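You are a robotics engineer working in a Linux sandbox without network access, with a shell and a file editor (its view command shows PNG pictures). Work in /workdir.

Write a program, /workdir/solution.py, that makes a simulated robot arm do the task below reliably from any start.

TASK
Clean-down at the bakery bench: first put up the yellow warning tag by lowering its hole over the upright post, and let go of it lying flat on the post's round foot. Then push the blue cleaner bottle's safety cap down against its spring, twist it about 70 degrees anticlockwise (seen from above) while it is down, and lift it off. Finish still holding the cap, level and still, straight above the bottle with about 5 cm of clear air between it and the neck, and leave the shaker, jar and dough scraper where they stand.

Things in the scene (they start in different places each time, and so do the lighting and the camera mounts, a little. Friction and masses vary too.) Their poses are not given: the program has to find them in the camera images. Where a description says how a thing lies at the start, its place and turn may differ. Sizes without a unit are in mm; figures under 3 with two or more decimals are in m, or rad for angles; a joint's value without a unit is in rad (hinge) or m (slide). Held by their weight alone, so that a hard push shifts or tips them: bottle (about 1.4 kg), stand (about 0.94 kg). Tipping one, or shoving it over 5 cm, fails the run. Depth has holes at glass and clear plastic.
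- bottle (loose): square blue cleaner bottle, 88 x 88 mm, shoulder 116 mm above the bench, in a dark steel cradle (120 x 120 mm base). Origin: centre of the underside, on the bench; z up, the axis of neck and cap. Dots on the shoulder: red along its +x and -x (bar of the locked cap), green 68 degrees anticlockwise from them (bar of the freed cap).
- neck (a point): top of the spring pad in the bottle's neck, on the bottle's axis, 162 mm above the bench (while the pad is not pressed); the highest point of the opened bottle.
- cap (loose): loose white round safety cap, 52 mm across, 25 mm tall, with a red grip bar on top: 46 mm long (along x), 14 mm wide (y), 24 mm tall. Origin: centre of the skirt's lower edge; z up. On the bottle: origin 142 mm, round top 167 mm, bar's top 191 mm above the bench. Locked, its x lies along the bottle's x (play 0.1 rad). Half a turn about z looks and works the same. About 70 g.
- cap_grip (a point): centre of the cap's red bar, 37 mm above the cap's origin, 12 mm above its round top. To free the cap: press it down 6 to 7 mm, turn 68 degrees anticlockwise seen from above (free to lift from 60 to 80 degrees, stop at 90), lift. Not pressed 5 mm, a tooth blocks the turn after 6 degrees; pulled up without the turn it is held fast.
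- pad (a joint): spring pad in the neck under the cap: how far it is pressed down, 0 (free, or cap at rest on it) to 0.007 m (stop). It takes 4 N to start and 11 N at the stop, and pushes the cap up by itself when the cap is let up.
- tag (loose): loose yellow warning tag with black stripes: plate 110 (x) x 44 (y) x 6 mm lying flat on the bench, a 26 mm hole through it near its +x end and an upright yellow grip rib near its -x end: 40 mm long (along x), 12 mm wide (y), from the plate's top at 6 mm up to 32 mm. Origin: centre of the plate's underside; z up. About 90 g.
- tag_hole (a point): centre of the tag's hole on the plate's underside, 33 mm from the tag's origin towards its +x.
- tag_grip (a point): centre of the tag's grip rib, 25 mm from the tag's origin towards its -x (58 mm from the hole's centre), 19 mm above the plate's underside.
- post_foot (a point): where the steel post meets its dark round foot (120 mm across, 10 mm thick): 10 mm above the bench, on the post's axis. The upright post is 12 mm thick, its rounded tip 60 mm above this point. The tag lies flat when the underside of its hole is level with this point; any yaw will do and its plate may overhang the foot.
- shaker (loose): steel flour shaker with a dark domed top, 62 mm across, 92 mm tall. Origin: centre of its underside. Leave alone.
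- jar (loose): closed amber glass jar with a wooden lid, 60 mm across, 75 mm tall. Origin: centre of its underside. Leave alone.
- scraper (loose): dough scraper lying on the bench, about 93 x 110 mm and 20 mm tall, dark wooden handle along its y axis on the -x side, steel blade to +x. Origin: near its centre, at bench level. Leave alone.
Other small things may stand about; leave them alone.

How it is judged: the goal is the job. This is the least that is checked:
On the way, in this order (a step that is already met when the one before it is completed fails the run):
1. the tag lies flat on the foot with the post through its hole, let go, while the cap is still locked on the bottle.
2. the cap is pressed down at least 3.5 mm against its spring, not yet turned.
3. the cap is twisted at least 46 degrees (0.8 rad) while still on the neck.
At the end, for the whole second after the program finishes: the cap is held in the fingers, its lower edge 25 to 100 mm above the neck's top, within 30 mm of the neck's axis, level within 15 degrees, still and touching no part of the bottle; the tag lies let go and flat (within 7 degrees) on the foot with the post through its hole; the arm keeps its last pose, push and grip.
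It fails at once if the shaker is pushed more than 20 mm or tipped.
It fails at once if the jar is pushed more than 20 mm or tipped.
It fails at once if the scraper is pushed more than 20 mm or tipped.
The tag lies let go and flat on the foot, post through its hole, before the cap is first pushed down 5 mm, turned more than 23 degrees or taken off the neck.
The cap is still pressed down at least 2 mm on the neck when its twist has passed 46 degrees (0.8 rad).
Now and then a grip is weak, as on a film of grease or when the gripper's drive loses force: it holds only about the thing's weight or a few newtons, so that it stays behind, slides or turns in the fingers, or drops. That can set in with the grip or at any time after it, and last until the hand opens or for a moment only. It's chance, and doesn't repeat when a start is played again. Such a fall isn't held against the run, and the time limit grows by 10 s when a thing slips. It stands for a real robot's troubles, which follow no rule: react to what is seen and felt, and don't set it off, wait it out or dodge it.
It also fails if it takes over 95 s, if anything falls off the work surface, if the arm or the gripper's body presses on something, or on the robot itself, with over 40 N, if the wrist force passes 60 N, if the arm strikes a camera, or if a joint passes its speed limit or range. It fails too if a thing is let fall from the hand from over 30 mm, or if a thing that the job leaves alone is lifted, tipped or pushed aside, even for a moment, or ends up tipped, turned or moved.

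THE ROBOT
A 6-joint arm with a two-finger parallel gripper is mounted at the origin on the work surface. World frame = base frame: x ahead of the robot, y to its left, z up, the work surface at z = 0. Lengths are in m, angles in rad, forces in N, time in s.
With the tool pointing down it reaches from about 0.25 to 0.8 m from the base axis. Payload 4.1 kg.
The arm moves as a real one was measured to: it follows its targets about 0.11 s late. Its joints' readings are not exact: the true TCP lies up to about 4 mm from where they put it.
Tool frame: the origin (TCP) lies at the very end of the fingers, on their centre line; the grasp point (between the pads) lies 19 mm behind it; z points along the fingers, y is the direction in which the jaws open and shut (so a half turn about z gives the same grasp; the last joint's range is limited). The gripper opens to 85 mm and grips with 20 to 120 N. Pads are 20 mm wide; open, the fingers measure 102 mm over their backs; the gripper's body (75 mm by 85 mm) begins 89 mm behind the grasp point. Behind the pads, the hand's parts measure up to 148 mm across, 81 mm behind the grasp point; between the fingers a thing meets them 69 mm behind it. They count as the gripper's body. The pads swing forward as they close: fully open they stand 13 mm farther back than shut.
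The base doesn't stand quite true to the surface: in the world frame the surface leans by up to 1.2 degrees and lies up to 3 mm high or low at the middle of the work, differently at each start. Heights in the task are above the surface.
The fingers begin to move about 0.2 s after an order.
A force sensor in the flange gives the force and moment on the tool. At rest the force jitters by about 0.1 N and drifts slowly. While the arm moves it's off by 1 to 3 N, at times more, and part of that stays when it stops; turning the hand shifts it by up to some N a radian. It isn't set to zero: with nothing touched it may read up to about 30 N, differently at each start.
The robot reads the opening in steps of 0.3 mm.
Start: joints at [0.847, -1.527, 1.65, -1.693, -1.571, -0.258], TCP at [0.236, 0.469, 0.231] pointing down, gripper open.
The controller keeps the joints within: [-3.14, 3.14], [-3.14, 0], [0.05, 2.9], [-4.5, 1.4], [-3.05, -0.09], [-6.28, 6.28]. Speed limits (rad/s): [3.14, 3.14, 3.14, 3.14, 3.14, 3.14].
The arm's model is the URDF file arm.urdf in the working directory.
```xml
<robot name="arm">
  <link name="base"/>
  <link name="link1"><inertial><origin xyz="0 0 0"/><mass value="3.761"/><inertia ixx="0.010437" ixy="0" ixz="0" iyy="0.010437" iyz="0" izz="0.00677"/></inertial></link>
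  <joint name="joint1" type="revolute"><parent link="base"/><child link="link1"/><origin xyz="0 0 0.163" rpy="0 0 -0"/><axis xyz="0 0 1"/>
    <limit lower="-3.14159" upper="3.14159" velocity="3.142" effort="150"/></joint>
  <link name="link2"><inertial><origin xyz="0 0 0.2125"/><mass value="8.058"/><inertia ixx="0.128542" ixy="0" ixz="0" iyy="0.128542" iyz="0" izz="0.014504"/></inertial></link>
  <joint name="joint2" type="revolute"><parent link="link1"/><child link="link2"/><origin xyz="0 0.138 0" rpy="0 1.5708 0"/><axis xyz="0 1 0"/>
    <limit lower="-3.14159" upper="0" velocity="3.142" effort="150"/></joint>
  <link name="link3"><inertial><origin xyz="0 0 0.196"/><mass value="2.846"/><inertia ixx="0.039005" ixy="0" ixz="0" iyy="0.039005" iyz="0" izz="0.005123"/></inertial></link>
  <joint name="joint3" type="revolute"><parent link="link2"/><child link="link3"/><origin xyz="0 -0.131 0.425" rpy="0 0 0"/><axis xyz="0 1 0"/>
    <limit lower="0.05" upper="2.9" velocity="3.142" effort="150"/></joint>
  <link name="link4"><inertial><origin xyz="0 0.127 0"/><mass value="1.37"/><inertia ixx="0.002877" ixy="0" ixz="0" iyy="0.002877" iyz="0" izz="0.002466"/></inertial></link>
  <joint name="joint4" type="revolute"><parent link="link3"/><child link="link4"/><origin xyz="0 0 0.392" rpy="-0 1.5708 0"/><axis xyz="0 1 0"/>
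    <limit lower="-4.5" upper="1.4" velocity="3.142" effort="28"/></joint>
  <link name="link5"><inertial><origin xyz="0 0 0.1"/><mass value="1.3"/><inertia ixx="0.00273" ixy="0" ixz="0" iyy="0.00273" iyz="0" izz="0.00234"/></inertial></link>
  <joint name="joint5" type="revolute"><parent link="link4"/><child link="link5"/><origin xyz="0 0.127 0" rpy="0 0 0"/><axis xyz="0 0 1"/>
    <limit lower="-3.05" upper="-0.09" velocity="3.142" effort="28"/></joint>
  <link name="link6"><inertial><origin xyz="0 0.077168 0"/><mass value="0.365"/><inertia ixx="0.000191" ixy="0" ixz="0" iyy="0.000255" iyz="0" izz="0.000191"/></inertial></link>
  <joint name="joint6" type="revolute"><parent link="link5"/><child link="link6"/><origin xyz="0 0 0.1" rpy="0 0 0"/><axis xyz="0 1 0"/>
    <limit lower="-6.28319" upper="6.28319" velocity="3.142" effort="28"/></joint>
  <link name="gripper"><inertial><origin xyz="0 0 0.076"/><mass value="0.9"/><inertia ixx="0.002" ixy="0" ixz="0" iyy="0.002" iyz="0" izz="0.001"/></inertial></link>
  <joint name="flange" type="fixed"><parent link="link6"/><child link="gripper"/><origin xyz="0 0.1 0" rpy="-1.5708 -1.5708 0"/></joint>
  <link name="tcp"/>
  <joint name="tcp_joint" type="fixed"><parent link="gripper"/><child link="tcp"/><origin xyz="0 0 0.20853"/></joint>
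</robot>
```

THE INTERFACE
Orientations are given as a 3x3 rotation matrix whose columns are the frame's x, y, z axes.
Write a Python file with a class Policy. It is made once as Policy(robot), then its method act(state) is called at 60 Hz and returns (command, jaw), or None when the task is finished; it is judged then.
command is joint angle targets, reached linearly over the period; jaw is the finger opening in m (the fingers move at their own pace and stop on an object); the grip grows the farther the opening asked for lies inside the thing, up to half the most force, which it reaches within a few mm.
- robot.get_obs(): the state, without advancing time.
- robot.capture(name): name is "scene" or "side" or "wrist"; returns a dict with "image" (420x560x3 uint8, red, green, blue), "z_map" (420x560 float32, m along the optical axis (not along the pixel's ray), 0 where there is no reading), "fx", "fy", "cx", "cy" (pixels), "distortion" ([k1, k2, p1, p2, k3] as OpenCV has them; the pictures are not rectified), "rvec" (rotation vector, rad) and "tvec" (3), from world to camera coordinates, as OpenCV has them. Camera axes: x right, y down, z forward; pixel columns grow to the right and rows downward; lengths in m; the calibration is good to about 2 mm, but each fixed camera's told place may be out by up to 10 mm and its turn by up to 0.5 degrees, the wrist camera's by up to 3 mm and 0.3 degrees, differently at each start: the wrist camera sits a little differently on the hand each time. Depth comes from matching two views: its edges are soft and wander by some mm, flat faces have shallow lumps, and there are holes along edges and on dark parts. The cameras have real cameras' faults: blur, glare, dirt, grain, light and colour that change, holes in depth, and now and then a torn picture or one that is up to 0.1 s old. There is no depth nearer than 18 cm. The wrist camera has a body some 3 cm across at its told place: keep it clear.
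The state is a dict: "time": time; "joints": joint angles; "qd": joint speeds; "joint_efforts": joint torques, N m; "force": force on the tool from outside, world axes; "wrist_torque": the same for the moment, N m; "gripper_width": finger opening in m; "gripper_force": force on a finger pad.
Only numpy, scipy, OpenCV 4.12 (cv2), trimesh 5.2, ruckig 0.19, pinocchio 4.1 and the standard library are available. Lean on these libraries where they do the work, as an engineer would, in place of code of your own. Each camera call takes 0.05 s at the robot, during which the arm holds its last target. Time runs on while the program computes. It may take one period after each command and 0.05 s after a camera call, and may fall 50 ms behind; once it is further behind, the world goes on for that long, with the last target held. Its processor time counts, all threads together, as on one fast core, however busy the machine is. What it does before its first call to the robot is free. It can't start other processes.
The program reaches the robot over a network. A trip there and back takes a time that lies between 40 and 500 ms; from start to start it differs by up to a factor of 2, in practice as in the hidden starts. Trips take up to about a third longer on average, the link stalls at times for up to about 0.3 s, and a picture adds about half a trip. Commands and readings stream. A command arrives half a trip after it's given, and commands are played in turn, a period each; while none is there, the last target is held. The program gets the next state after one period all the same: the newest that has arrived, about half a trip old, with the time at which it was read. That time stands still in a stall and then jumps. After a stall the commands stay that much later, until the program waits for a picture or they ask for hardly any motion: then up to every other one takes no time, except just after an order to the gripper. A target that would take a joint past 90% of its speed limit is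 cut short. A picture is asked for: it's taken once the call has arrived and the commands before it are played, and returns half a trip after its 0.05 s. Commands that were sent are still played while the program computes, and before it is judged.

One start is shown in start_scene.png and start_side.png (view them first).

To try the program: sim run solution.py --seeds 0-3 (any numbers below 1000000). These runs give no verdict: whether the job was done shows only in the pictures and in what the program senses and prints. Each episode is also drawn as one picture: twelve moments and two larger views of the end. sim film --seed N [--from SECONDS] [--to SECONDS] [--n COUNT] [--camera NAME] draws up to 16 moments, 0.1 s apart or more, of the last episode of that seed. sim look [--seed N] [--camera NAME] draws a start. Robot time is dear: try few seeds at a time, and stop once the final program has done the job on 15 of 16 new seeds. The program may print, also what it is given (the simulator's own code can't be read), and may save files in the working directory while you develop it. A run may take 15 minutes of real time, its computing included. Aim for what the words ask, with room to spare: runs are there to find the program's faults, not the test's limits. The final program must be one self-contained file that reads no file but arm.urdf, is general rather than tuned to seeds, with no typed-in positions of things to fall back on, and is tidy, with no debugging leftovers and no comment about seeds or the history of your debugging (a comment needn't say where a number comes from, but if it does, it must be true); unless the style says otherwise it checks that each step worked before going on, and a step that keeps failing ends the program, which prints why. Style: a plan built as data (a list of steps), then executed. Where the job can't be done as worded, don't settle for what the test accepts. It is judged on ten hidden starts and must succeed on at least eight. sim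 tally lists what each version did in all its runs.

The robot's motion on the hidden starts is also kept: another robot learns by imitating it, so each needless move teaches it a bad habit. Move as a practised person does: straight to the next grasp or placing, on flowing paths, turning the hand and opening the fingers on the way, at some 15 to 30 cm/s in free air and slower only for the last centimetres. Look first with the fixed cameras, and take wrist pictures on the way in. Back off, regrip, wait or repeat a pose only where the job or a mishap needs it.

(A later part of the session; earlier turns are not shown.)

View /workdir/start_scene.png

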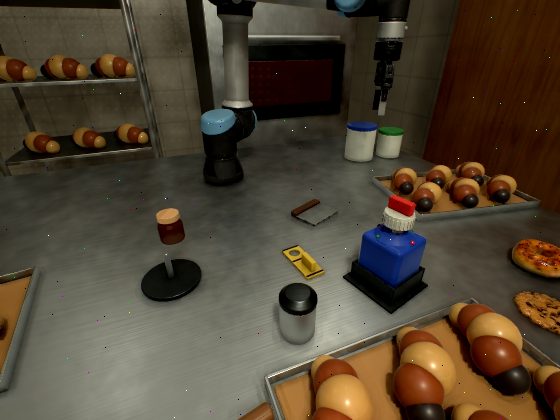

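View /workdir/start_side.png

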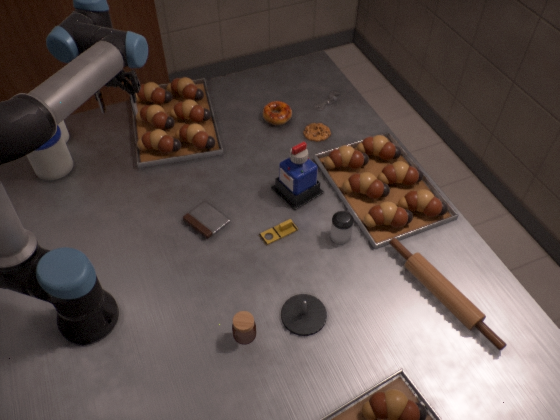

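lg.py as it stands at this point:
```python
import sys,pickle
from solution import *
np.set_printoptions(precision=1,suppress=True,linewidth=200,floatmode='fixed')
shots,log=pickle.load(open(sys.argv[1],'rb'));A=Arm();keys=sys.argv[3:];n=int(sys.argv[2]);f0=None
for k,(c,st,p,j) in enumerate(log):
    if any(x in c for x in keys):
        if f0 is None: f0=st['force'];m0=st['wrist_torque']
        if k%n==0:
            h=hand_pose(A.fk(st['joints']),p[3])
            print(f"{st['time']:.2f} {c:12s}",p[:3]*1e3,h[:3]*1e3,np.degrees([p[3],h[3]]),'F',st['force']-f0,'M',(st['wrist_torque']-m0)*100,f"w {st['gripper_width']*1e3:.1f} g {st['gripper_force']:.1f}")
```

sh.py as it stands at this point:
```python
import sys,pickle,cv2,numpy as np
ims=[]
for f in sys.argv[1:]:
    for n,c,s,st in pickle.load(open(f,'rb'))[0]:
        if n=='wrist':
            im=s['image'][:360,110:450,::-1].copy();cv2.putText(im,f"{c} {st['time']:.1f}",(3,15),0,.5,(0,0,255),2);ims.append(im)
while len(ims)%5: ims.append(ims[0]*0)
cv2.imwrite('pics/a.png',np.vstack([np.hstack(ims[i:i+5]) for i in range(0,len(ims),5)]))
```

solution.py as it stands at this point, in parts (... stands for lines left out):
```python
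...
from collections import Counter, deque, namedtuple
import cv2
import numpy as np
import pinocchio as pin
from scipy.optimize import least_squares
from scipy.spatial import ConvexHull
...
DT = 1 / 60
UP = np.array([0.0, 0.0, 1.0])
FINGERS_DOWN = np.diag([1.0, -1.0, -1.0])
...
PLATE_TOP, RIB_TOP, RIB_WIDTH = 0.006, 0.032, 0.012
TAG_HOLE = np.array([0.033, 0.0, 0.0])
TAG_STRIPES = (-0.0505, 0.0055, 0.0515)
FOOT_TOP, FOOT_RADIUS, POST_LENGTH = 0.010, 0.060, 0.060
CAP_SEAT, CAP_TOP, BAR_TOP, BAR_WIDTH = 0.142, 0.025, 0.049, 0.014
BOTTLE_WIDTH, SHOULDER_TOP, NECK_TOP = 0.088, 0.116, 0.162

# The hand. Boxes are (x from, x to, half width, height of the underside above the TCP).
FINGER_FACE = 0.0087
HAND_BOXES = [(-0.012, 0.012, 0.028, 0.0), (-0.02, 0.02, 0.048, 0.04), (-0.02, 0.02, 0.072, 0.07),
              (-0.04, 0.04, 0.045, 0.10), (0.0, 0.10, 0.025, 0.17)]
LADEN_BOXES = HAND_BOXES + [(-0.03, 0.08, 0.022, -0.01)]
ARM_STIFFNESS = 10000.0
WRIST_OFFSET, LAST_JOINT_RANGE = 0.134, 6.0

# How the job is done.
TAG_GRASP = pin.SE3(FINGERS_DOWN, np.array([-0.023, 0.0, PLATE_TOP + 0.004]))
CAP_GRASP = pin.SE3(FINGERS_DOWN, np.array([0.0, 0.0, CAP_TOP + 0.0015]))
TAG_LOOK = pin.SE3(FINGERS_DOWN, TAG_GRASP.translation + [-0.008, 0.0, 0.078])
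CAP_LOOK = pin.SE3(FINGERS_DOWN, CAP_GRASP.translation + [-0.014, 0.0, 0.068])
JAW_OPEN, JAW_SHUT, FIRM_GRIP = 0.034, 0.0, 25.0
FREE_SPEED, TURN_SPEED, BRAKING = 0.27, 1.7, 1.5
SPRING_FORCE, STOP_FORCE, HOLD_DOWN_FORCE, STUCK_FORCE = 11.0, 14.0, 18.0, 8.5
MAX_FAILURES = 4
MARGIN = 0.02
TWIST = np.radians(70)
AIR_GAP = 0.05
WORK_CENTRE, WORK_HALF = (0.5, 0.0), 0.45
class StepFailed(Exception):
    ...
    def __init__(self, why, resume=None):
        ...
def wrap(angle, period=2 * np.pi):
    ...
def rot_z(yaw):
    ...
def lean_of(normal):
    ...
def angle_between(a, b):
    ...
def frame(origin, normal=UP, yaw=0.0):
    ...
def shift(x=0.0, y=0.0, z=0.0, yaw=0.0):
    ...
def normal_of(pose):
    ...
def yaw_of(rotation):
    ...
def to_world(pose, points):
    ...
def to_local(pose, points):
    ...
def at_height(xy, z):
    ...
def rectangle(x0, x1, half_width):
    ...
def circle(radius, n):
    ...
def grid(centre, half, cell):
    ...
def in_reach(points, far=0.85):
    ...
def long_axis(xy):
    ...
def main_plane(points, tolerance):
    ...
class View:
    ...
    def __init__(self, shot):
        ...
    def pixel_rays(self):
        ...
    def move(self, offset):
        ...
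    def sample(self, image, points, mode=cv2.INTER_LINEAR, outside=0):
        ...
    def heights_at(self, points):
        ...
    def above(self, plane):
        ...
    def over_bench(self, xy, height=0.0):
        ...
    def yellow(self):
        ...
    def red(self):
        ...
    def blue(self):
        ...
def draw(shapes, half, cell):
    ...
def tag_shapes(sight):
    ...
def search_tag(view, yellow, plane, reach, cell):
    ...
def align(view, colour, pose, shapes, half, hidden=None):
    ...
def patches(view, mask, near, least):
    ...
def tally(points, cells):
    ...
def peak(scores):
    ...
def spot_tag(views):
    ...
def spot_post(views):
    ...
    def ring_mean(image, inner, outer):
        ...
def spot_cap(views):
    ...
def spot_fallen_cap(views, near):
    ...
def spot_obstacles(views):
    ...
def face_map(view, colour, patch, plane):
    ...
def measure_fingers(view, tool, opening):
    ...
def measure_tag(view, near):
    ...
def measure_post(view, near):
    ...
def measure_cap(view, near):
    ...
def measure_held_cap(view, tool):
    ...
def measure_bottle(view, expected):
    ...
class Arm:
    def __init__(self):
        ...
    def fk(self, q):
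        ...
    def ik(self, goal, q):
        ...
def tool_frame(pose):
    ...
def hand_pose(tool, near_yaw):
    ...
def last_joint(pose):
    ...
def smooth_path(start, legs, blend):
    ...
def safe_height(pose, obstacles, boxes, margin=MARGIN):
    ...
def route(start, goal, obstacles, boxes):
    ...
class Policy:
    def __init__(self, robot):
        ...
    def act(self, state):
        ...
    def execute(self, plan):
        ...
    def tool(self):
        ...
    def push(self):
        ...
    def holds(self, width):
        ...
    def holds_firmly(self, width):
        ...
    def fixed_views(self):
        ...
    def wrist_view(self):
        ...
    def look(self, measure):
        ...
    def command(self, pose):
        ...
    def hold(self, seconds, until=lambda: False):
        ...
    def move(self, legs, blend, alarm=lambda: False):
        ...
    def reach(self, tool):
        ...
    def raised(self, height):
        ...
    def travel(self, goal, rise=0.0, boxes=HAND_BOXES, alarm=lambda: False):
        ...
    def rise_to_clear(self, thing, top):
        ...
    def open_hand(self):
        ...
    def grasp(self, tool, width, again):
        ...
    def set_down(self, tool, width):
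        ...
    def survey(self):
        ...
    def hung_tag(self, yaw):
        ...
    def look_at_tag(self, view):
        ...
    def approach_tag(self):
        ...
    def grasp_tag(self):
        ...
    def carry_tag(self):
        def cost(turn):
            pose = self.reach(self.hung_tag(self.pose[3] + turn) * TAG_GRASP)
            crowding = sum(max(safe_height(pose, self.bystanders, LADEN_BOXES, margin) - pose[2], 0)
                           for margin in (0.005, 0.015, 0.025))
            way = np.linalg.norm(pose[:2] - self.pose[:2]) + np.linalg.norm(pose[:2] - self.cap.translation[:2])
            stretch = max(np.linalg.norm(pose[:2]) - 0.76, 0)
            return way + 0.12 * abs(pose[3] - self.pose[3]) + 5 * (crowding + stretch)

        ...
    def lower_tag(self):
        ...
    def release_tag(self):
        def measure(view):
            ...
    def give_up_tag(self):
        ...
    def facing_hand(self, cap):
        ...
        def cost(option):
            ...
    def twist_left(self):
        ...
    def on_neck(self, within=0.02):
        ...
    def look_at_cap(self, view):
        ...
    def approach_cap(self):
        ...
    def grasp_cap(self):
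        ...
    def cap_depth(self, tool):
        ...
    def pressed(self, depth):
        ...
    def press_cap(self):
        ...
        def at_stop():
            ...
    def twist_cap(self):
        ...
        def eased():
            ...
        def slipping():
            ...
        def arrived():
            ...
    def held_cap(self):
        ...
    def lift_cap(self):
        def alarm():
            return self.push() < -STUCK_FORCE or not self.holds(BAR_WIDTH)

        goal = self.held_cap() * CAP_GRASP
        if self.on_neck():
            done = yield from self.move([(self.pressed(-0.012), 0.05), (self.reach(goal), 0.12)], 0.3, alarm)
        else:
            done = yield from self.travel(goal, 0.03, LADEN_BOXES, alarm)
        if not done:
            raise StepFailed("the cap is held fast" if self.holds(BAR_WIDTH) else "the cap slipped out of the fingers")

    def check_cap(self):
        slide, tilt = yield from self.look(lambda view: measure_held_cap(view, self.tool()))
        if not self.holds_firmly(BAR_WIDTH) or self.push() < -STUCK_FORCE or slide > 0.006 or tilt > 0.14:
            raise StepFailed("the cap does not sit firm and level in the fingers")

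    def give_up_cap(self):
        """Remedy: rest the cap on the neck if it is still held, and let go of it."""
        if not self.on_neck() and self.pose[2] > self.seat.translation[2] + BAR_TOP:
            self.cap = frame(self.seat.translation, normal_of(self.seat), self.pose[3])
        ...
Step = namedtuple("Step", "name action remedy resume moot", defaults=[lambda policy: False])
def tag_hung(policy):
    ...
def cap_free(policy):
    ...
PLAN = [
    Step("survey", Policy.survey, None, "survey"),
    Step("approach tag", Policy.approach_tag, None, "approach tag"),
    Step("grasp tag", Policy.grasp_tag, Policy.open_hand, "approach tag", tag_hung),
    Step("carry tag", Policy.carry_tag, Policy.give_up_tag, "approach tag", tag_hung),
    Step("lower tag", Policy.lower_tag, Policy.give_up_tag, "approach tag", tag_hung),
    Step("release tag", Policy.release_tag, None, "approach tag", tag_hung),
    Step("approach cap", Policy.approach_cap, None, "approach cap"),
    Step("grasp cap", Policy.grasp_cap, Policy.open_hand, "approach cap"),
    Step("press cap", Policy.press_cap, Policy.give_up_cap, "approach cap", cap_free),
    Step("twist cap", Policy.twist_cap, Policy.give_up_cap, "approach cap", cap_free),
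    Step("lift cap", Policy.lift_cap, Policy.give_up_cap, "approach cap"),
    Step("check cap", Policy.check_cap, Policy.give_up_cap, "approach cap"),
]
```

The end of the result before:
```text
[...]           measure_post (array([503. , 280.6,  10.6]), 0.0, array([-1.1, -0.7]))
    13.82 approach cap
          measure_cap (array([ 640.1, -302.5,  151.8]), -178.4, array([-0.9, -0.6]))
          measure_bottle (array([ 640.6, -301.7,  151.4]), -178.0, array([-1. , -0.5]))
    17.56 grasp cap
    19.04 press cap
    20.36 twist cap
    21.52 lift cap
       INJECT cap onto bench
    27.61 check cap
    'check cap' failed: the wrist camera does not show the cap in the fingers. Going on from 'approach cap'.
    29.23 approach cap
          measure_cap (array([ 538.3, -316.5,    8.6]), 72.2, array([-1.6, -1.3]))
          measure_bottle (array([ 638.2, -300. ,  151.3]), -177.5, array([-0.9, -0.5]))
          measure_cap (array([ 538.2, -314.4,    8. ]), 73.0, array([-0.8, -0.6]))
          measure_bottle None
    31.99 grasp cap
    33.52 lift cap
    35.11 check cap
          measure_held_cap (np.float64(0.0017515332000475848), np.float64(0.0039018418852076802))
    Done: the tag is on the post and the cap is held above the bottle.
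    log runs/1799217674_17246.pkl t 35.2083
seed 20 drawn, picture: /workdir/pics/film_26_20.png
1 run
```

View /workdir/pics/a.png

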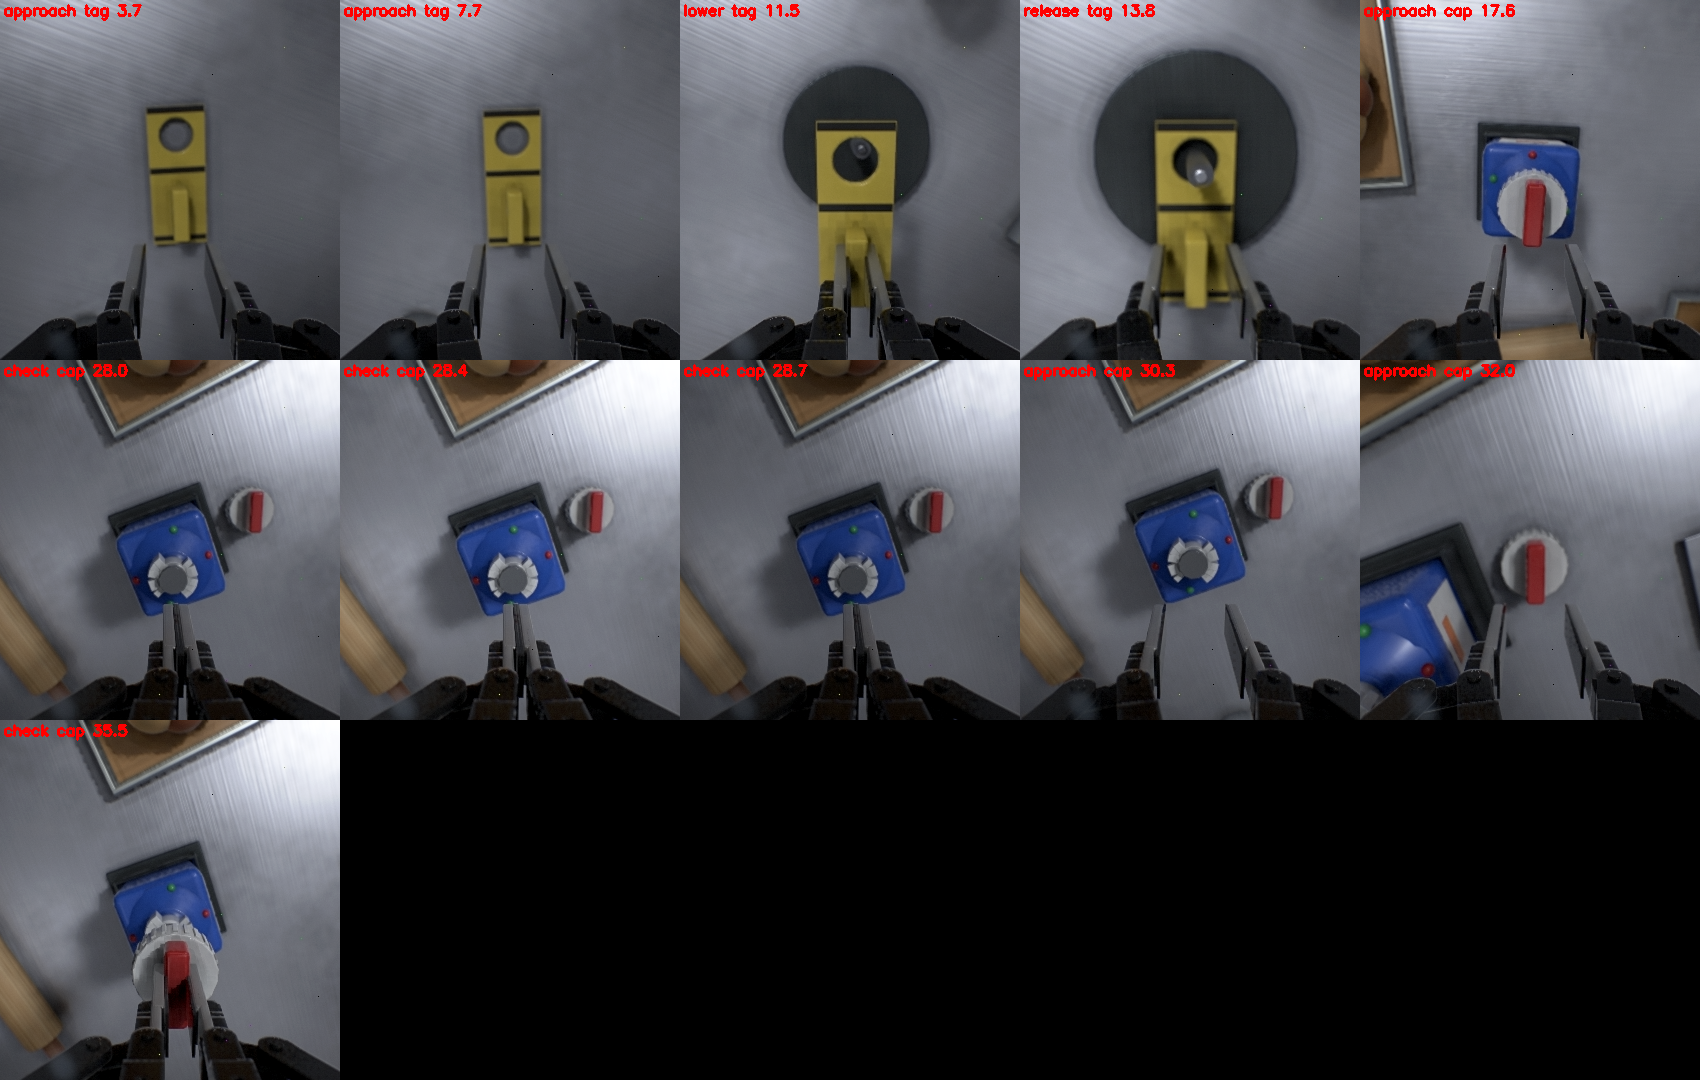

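```bash
cd /workdir; python3 - <<'E'
import pickle,glob,numpy as np
sh,log=pickle.load(open(glob.glob('runs/*')[0],'rb'));f0=log[0][1]['force']
k=max(log,key=lambda l:np.linalg.norm(l[1]['force']-f0));print(k[0],k[1]['time'],k[1]['force']-f0)
s=open('solution.py').read()
def rep(a,b):
    global s
    assert s.count(a)==1,(s.count(a),a)
    s=s.replace(a,b)
rep('LADEN_BOXES = HAND_BOXES + [(-0.03, 0.08, 0.022, -0.01)]','WITH_TAG = HAND_BOXES + [(-0.03, 0.08, 0.022, -0.01)]\nWITH_CAP = HAND_BOXES + [(-0.026, 0.026, 0.026, -0.027)]')
rep('self.travel(goal, 0.03, LADEN_BOXES','self.travel(goal, 0.03, WITH_CAP')
s=s.replace('LADEN_BOXES','WITH_TAG')
rep('''    def check_cap(self):
''','''    def check_cap(self):
        if not self.holds(BAR_WIDTH):
            raise StepFailed("the cap slipped out of the fingers")
''')
open('solution.py','w').write(s)
E
mv runs/* old/; ./mkdev.sh; sim run dev.py --seeds 30-37 | grep -E "^seed.*ran|peaks|fail|Done|Stop|log|None|held|rror"; python3 reg.py runs/*
cat > pl.py <<'E'
import sys,pickle
from solution import *
A=Arm();R=[]
for f in sys.argv[1:]:
    sh,log=pickle.load(open(f,'rb'));t=np.array([l[1]['time'] for l in log]);P=np.array([hand_pose(A.fk(l[1]['joints']),l[2][3]) for l in log])
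    t,i=np.unique(t,return_index=True);P=P[i];v=np.linalg.norm(P[3:,:3]-P[:-3,:3],axis=1)/(t[3:]-t[:-3])
    im=np.full((210,1300,3),255,'uint8')
    pl=lambda x,y,c:cv2.polylines(im,[np.c_[x,y].astype('int32')],False,c,1,cv2.LINE_AA)
    pl(t*40,200-P[:,2]*600,(255,0,0));pl(t[3:]*40,200-v*600,(0,0,255));pl(t*40,170-P[:,3]*25,(0,150,0))
    d=np.r_[0,np.cumsum(np.linalg.norm(np.diff(P[:,:2],axis=0),axis=1))];pl(850+d*280,200-P[:,2]*560,(0,0,0));R.append(im)
cv2.imwrite('pics/a.png',np.vstack(R))
E
python3 pl.py runs/*
```

View /workdir/pics/a.png

```text
release tag 13.125 [ -8.77184251 -12.04645219  29.56645132]
seed 30: ran (19.51 s, 0.32 s of it while the program computed)
  peaks (forces smoothed over 0.04 s; joint_speed as a share of its limit): {'wrist_N': 20.07, 'joint_speed': 0.54}
          measure_held_cap (np.float64(0.0025951301135894067), np.float64(0.013425033523797859))
    Done: the tag is on the post and the cap is held above the bottle.
    log runs/1799217728_18383.pkl t 17.9417
seed 31: ran (18.82 s, 0.13 s of it while the program computed)
  peaks (forces smoothed over 0.04 s; joint_speed as a share of its limit): {'wrist_N': 20.39, 'joint_speed': 0.54}
          measure_held_cap (np.float64(0.0021910594937237337), np.float64(0.007631053637217863))
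    Done: the tag is on the post and the cap is held above the bottle.
    log runs/1799217729_18385.pkl t 17.25
seed 32: ran (18.22 s, 0.28 s of it while the program computed)
  peaks (forces smoothed over 0.04 s; joint_speed as a share of its limit): {'wrist_N': 19.76, 'joint_speed': 0.54}
          measure_held_cap (np.float64(0.0021154566162859827), np.float64(0.004269358691450445))
    Done: the tag is on the post and the cap is held above the bottle.
    log runs/1799217727_18387.pkl t 16.625
seed 33: ran (18.47 s, 0.27 s of it while the program computed)
  peaks (forces smoothed over 0.04 s; joint_speed as a share of its limit): {'wrist_N': 18.33, 'joint_speed': 0.6}
          measure_held_cap (np.float64(0.0024058589482659257), np.float64(0.008202813485696847))
    Done: the tag is on the post and the cap is held above the bottle.
    log runs/1799217729_18388.pkl t 16.9417
seed 34: ran (20.56 s, 0.34 s of it while the program computed)
  peaks (forces smoothed over 0.04 s; joint_speed as a share of its limit): {'wrist_N': 31.11, 'joint_speed': 0.71}
          measure_held_cap (np.float64(0.0023870033552809557), np.float64(0.009787657671773036))
    Done: the tag is on the post and the cap is held above the bottle.
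    log runs/1799217759_19915.pkl t 18.925
seed 35: ran (18.97 s, 0.27 s of it while the program computed)
  peaks (forces smoothed over 0.04 s; joint_speed as a share of its limit): {'wrist_N': 20.25, 'joint_speed': 0.54}
          measure_held_cap (np.float64(0.0023752596666572327), np.float64(0.006215505129334499))
    Done: the tag is on the post and the cap is held above the bottle.
    log runs/1799217761_19918.pkl t 17.3917
seed 36: ran (20.06 s, 0.29 s of it while the program computed)
  peaks (forces smoothed over 0.04 s; joint_speed as a share of its limit): {'wrist_N': 21.28, 'joint_speed': 0.54}
          measure_held_cap (np.float64(0.002100405029713347), np.float64(0.0037407011029623014))
    Done: the tag is on the post and the cap is held above the bottle.
    log runs/1799217761_19921.pkl t 18.4667
seed 37: ran (41.9 s, 0.82 s of it while the program computed)
  peaks (forces smoothed over 0.04 s; joint_speed as a share of its limit): {'wrist_N': 23.17, 'joint_speed': 0.54}
    'lower tag' failed: the wrist camera does not show the tag. Going on from 'approach tag'.
    'lower tag' failed: the wrist camera does not show the tag. Going on from 'approach tag'.
          measure_held_cap (np.float64(0.002236183886730962), np.float64(0.004392820131034202))
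    Done: the tag is on the post and the cap is held above the bottle.
    log runs/1799217786_19924.pkl t 40.2167
18387 tag [-2.5 -4.5] 4 post [-3.3 -6.2] hole [-0.1 -0.  -0.1] cap [-1.8 -7.8] -4 cap-b (array([ 1.8, -1.2,  0.2]), 1) 0 Fz lift/twist [-2.  14.3] [0.99, 0.98, 0.98, 0.98]
18383 tag [-8.2 -3.3] 3 post [-7.9 -3.5] hole [-0.3 -0.3 -0. ] cap [ -5.8 -11.3] 14 cap-b (array([ 0.7, -1.4,  0.2]), 1) 0 Fz lift/twist [-2.8 15.4] [0.99, 0.98, 0.97, 0.96]
18385 tag [-1.1  7.5] -5 post [-0.2  6.8] hole [-0.3 -0.2 -0. ] cap [-3.8  7.8] -3 cap-b (array([-1. , -1.1, -0.2]), 1) -90 Fz lift/twist [-3.  14.6] [0.98, 0.97, 0.97, 0.98]
18388 tag [-3.8  0.9] 3 post [-3.2 -1. ] hole [-0.4 -0.5 -0.1] cap [-8.9  2.8] -4 cap-b (array([ 1.7, -0.5,  0.4]), -1) 0 Fz lift/twist [-2.2 13.8] [0.99, 0.98, 0.98, 0.98]
19915 tag [-4.8  2.4] 0 post [-3.3  2.1] hole [-1.1  0.2  0. ] cap [-5.7 -2.8] 2 cap-b (array([ 2.4, -0.9, -0. ]), 1) 0 Fz lift/twist [-1.8 16. ] [0.99, 0.97, 0.98, 0.98]
19918 tag [-1.   5.8] 1 post [-2.7  4.6] hole [-0.5 -0.7 -0.1] cap [-0.4  5.5] 1 cap-b (array([ 2.3, -1.3,  0.8]), 2) 0 Fz lift/twist [-2.  15.6] [0.99, 0.98, 0.98, 0.97]
19921 tag [-1.8 -1.7] 1 post [ 2.1 -1.3] hole [-0.7  0.   0. ] cap [-5.3 -4.2] -1 cap-b (array([ 1.3, -0.9, -0.4]), 2) 0 Fz lift/twist [-1.5 15.8] [0.98, 0.98, 0.97, 0.96]
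19924 tag [-9.4 -2. ] 1 FAIL lower tag the wrist camera does not show the tag hole [-0.4  0.3 -0. ] cap [-4.9 -4.3] 0 cap-b (array([ 1.9, -1.4, -0. ]), -1) 0 Fz lift/twist [-2.  16.6] [0.98, 0.51, 0.98, 0.96]
```

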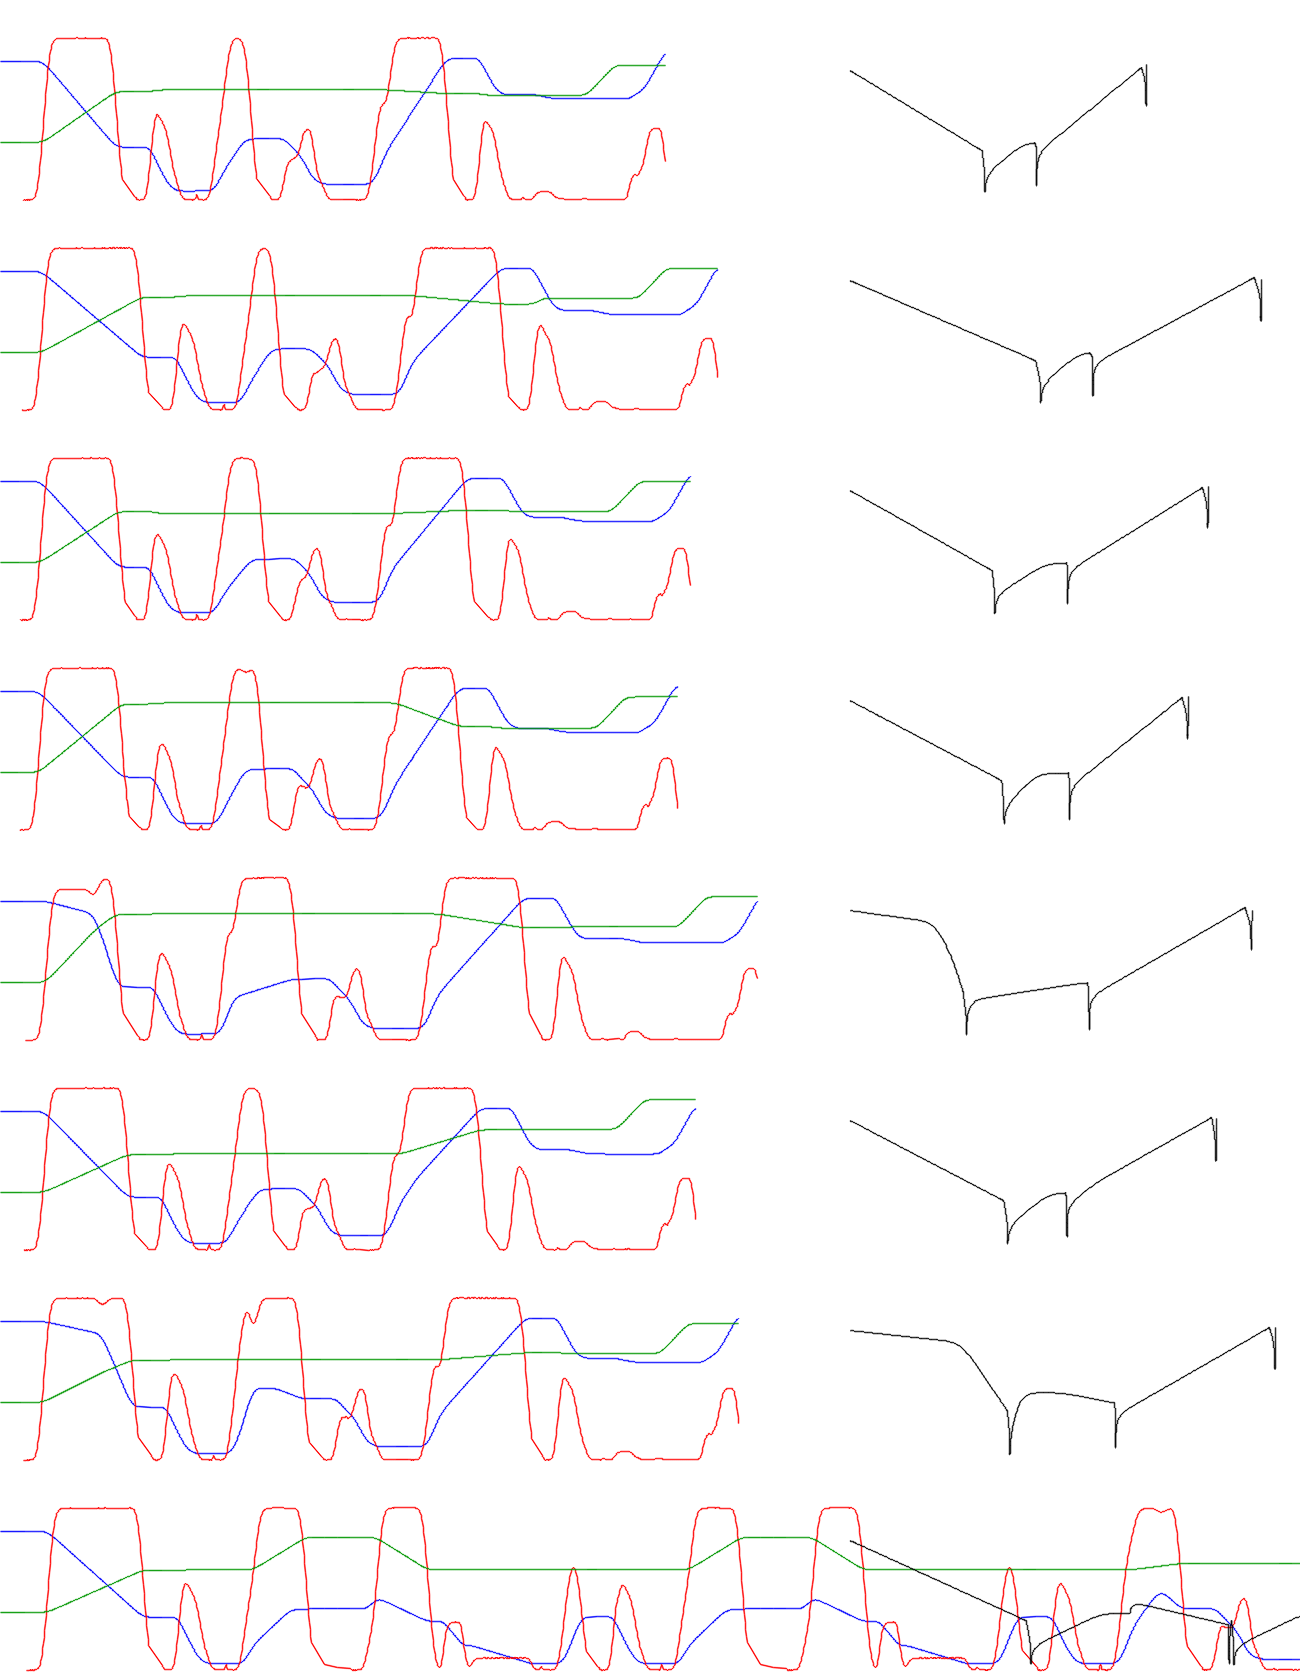

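```bash
cd /workdir; python3 sh.py runs/*19924.pkl; python3 - <<'E'
import pickle,glob,numpy as np
for f in sorted(glob.glob('runs/*')+glob.glob('old/*')):
  sh,log=pickle.load(open(f,'rb'));o={}
  F=[l for l in log if l[0]=='lower tag'][0][1]['force'];G=[l for l in log if l[0]=='grasp tag'][0][1]['force']
  print(f,[round(max([l[1]['force'][2]-b[2] for l in log if l[0] in k]),1) for k,b in((('grasp tag','carry tag'),G),(('lower tag','release tag'),F))])
E
python3 lg.py old/*17246.pkl 2 lower release | tail -26;python3 lg.py runs/*19915.pkl 2 "grasp tag" carry | sed -n 36,54p
```

View /workdir/pics/a.png

```text
old/1799216970_7246.pkl [np.float64(8.9), np.float64(1.4)]
old/1799216973_7245.pkl [np.float64(4.8), np.float64(1.4)]
old/1799217193_8890.pkl [np.float64(9.8), np.float64(1.9)]
old/1799217193_8896.pkl [np.float64(14.0), np.float64(1.6)]
old/1799217195_8891.pkl [np.float64(12.4), np.float64(4.8)]
old/1799217197_8894.pkl [np.float64(7.4), np.float64(1.7)]
old/1799217220_9993.pkl [np.float64(12.6), np.float64(1.6)]
old/1799217225_9990.pkl [np.float64(6.7), np.float64(1.2)]
old/1799217464_14043.pkl [np.float64(8.0), np.float64(2.9)]
old/1799217511_15140.pkl [np.float64(15.7), np.float64(1.4)]
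old/1799217556_16234.pkl [np.float64(8.3), np.float64(2.1)]
old/1799217674_17246.pkl [np.float64(8.2), np.float64(30.5)]
runs/1799217727_18387.pkl [np.float64(8.1), np.float64(1.4)]
runs/1799217728_18383.pkl [np.float64(7.3), np.float64(1.6)]
runs/1799217729_18385.pkl [np.float64(14.8), np.float64(1.1)]
runs/1799217729_18388.pkl [np.float64(8.5), np.float64(1.5)]
runs/1799217759_19915.pkl [np.float64(8.0), np.float64(1.7)]
runs/1799217761_19918.pkl [np.float64(15.7), np.float64(2.0)]
runs/1799217761_19921.pkl [np.float64(5.4), np.float64(1.4)]
runs/1799217786_19924.pkl [np.float64(8.7), np.float64(7.2)]
12.64 lower tag    [553.0 303.3  25.2] [552.8 303.8  50.3] [204.4 204.4] F [ 0.4 -0.5  0.5] M [-12.8   3.5  -0.9] w 7.2 g 65.8
12.68 lower tag    [553.1 303.2  24.2] [552.8 303.7  46.3] [204.4 204.4] F [ 0.5 -0.9  0.1] M [-13.4   4.7  -0.9] w 7.2 g 65.8
12.71 lower tag    [553.1 303.2  23.3] [552.8 303.6  42.5] [204.4 204.4] F [ 0.6 -0.8 -0.5] M [-12.8   3.5   0.0] w 7.2 g 65.8
12.74 lower tag    [553.1 303.2  22.4] [552.8 303.5  38.8] [204.4 204.4] F [ 0.5 -0.8 -0.5] M [-13.8   4.2  -0.5] w 7.2 g 65.8
12.78 lower tag    [553.1 303.2  21.8] [552.8 303.4  35.4] [204.4 204.4] F [ 0.7 -0.2 -0.1] M [-12.5   5.0  -0.7] w 7.2 g 65.8
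12.81 lower tag    [553.1 303.2  21.3] [552.8 303.4  32.5] [204.4 204.4] F [ 0.9 -1.0 -0.5] M [-13.0   3.0  -0.6] w 7.2 g 65.8
12.84 lower tag    [553.1 303.2  21.0] [552.9 303.3  30.1] [204.4 204.4] F [1.9 0.1 5.8] M [-15.2  10.7  -1.7] w 7.2 g 66.5
12.88 lower tag    [553.1 303.2  20.9] [553.2 303.4  28.5] [204.4 204.4] F [ 2.3  0.8 12.2] M [-11.7  22.6  -2.8] w 7.2 g 67.0
12.91 release tag  [553.1 303.2  20.9] [553.6 303.5  27.4] [204.4 204.4] F [ 2.7  0.7 12.8] M [-6.9  5.0 -1.4] w 7.2 g 67.0
12.94 release tag  [553.1 303.2  20.9] [553.8 303.5  26.3] [204.4 204.4] F [ 2.5  0.8 12.7] M [-8.0  9.5 -1.9] w 7.2 g 67.0
12.97 release tag  [553.1 303.2  20.9] [553.8 303.5  25.3] [204.4 204.4] F [ 2.6  1.0 12.6] M [-9.7  8.1 -1.1] w 7.2 g 67.1
13.01 release tag  [553.1 303.2  20.9] [553.9 303.5  24.4] [204.4 204.4] F [ 2.7  1.0 12.8] M [-13.5   9.7  -0.6] w 7.2 g 67.1
13.04 release tag  [553.1 303.2  20.9] [553.9 303.5  23.6] [204.4 204.4] F [ 2.9  1.0 12.5] M [-14.1  11.1  -0.3] w 7.2 g 67.2
13.07 release tag  [553.1 303.2  20.9] [553.9 303.5  23.1] [204.4 204.4] F [-4.5 -1.6 25.7] M [-84.0 208.9  -6.5] w 7.2 g 68.5
13.11 release tag  [553.1 303.2  20.9] [554.0 303.5  23.1] [204.4 204.4] F [-6.4 -2.4 30.1] M [-116.7  273.9   -7.0] w 7.2 g 68.9
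13.14 release tag  [553.1 303.2  20.9] [554.0 303.5  23.1] [204.4 204.4] F [-6.0 -2.3 29.6] M [-110.9  256.1   -5.9] w 7.2 g 68.8
13.18 release tag  [553.1 303.2  20.9] [554.0 303.5  23.1] [204.4 204.4] F [-6.3 -2.5 29.8] M [-110.5  266.4   -1.8] w 7.2 g 68.9
13.21 release tag  [553.1 303.2  20.9] [554.0 303.5  23.1] [204.4 204.4] F [-6.7 -2.5 29.9] M [-114.0  275.4   -0.7] w 7.2 g 68.9
13.24 release tag  [553.1 303.2  20.9] [554.0 303.5  23.1] [204.4 204.4] F [-6.6 -2.8 29.8] M [-113.8  277.0   -2.6] w 7.2 g 68.9
13.28 release tag  [553.1 303.2  20.9] [554.0 303.5  23.1] [204.4 204.4] F [-6.7 -2.6 29.8] M [-114.8  277.1   -2.4] w 7.2 g 68.9
13.31 release tag  [553.1 303.2  20.9] [554.1 303.5  23.0] [204.4 204.4] F [ 1.9  0.4 13.4] M [-8.0 -4.9 -0.8] w 9.9 g 34.2
13.34 release tag  [553.1 303.2  20.9] [553.9 303.5  22.4] [204.4 204.4] F [-0.0 -0.4  1.0] M [-11.7   6.1  -1.1] w 14.7 g 0.0
13.38 release tag  [553.1 303.2  20.9] [553.4 303.3  21.6] [204.4 204.4] F [ 0.3 -0.3  0.8] M [-14.0   9.5  -0.7] w 19.4 g 0.0
13.41 release tag  [553.1 303.2  20.9] [553.2 303.2  21.2] [204.4 204.4] F [ 0.5 -0.2  1.3] M [-13.1   6.3  -1.0] w 24.6 g 0.0
13.44 release tag  [553.1 303.2  20.9] [553.1 303.2  21.1] [204.4 204.4] F [ 0.7 -0.4  1.3] M [-13.7   4.7  -0.8] w 29.3 g 0.0
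13.47 release tag  [553.1 303.2  20.9] [553.1 303.2  21.0] [204.4 204.4] F [ 0.7 -0.3  1.5] M [-13.4   4.6  -1.8] w 33.4 g 0.0
4.59 grasp tag    [475.4 152.0   9.8] [475.3 152.0  10.7] [220.2 220.2] F [-0.4  0.5  0.1] M [4.6 0.9 0.3] w 34.1 g 0.0
4.62 grasp tag    [475.4 152.0   9.8] [475.3 152.0  10.3] [220.2 220.2] F [-0.0  0.2  0.1] M [3.4 2.3 1.3] w 34.1 g 0.0
4.66 grasp tag    [475.4 152.0   9.8] [475.3 152.0  10.0] [220.2 220.2] F [-0.1  0.2  0.4] M [ 4.7  1.8 -0.4] w 34.1 g 0.0
4.69 grasp tag    [475.4 152.0   9.8] [475.3 152.0   9.9] [220.2 220.2] F [0.2 0.0 0.1] M [ 3.6  0.3 -0.3] w 34.1 g 0.0
4.72 grasp tag    [475.4 152.0   9.8] [475.3 152.0   9.8] [220.2 220.2] F [0.1 0.3 0.2] M [4.5 1.2 0.3] w 34.1 g 0.0
4.76 grasp tag    [475.4 152.0   9.8] [475.3 152.0   9.8] [220.2 220.2] F [0.1 0.2 0.3] M [ 4.9  1.8 -0.0] w 34.1 g 0.0
4.79 grasp tag    [475.4 152.0   9.8] [475.4 152.0   9.8] [220.2 220.2] F [0.1 0.2 0.2] M [3.7 1.6 0.8] w 34.1 g 0.0
4.83 grasp tag    [475.4 152.0   9.8] [475.4 152.0   9.8] [220.2 220.2] F [0.2 0.0 0.2] M [5.7 0.7 0.9] w 34.1 g 0.0
4.86 grasp tag    [475.4 152.0   9.8] [475.4 152.0   9.8] [220.2 220.2] F [-0.1 -0.1  0.3] M [3.8 2.5 0.3] w 31.7 g 0.0
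4.89 grasp tag    [475.4 152.0   9.8] [475.4 152.0   9.8] [220.2 220.2] F [-0.0 -0.0  0.0] M [4.5 1.6 0.6] w 26.9 g 0.0
4.92 grasp tag    [475.4 152.0   9.8] [475.4 152.0   9.8] [220.2 220.2] F [0.1 0.1 0.2] M [ 4.2  0.4 -0.5] w 21.8 g 0.0
4.96 grasp tag    [475.4 152.0   9.8] [475.4 152.0   9.8] [220.2 220.2] F [-0.0  0.3  0.2] M [3.4 1.2 0.0] w 16.7 g 0.0
4.99 grasp tag    [475.4 152.0   9.8] [475.4 152.0   9.8] [220.2 220.2] F [ 1.7 -3.6  2.2] M [-45.0 -14.1   3.4] w 11.9 g 1.5
5.03 carry tag    [475.4 152.0   9.8] [475.6 152.0  10.0] [220.2 220.2] F [-1.7 -0.5  8.0] M [-4.3 58.0 -1.1] w 7.8 g 62.1
5.06 carry tag    [475.4 152.0   9.9] [475.7 152.0  10.1] [220.2 220.2] F [-0.4 -0.1  4.4] M [-3.8 11.5 -0.1] w 7.8 g 62.0
5.09 carry tag    [475.4 152.0  10.1] [475.7 152.0  10.1] [220.2 220.2] F [-0.4  0.0  4.9] M [-2.0 13.0 -0.5] w 7.8 g 62.0
5.12 carry tag    [475.4 152.0  10.5] [475.7 152.0  10.1] [220.2 220.2] F [-0.2  0.0  4.9] M [-0.0 12.0 -0.9] w 7.8 g 62.0
5.16 carry tag    [475.4 152.0  11.4] [475.7 152.0  10.1] [220.2 220.2] F [-0.2  0.0  5.0] M [-0.5 10.8 -0.7] w 7.8 g 62.0
5.19 carry tag    [475.4 152.0  12.7] [475.7 152.0  10.1] [220.2 220.2] F [-0.2 -0.1  4.8] M [-0.1 11.8  0.6] w 7.8 g 62.0
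```

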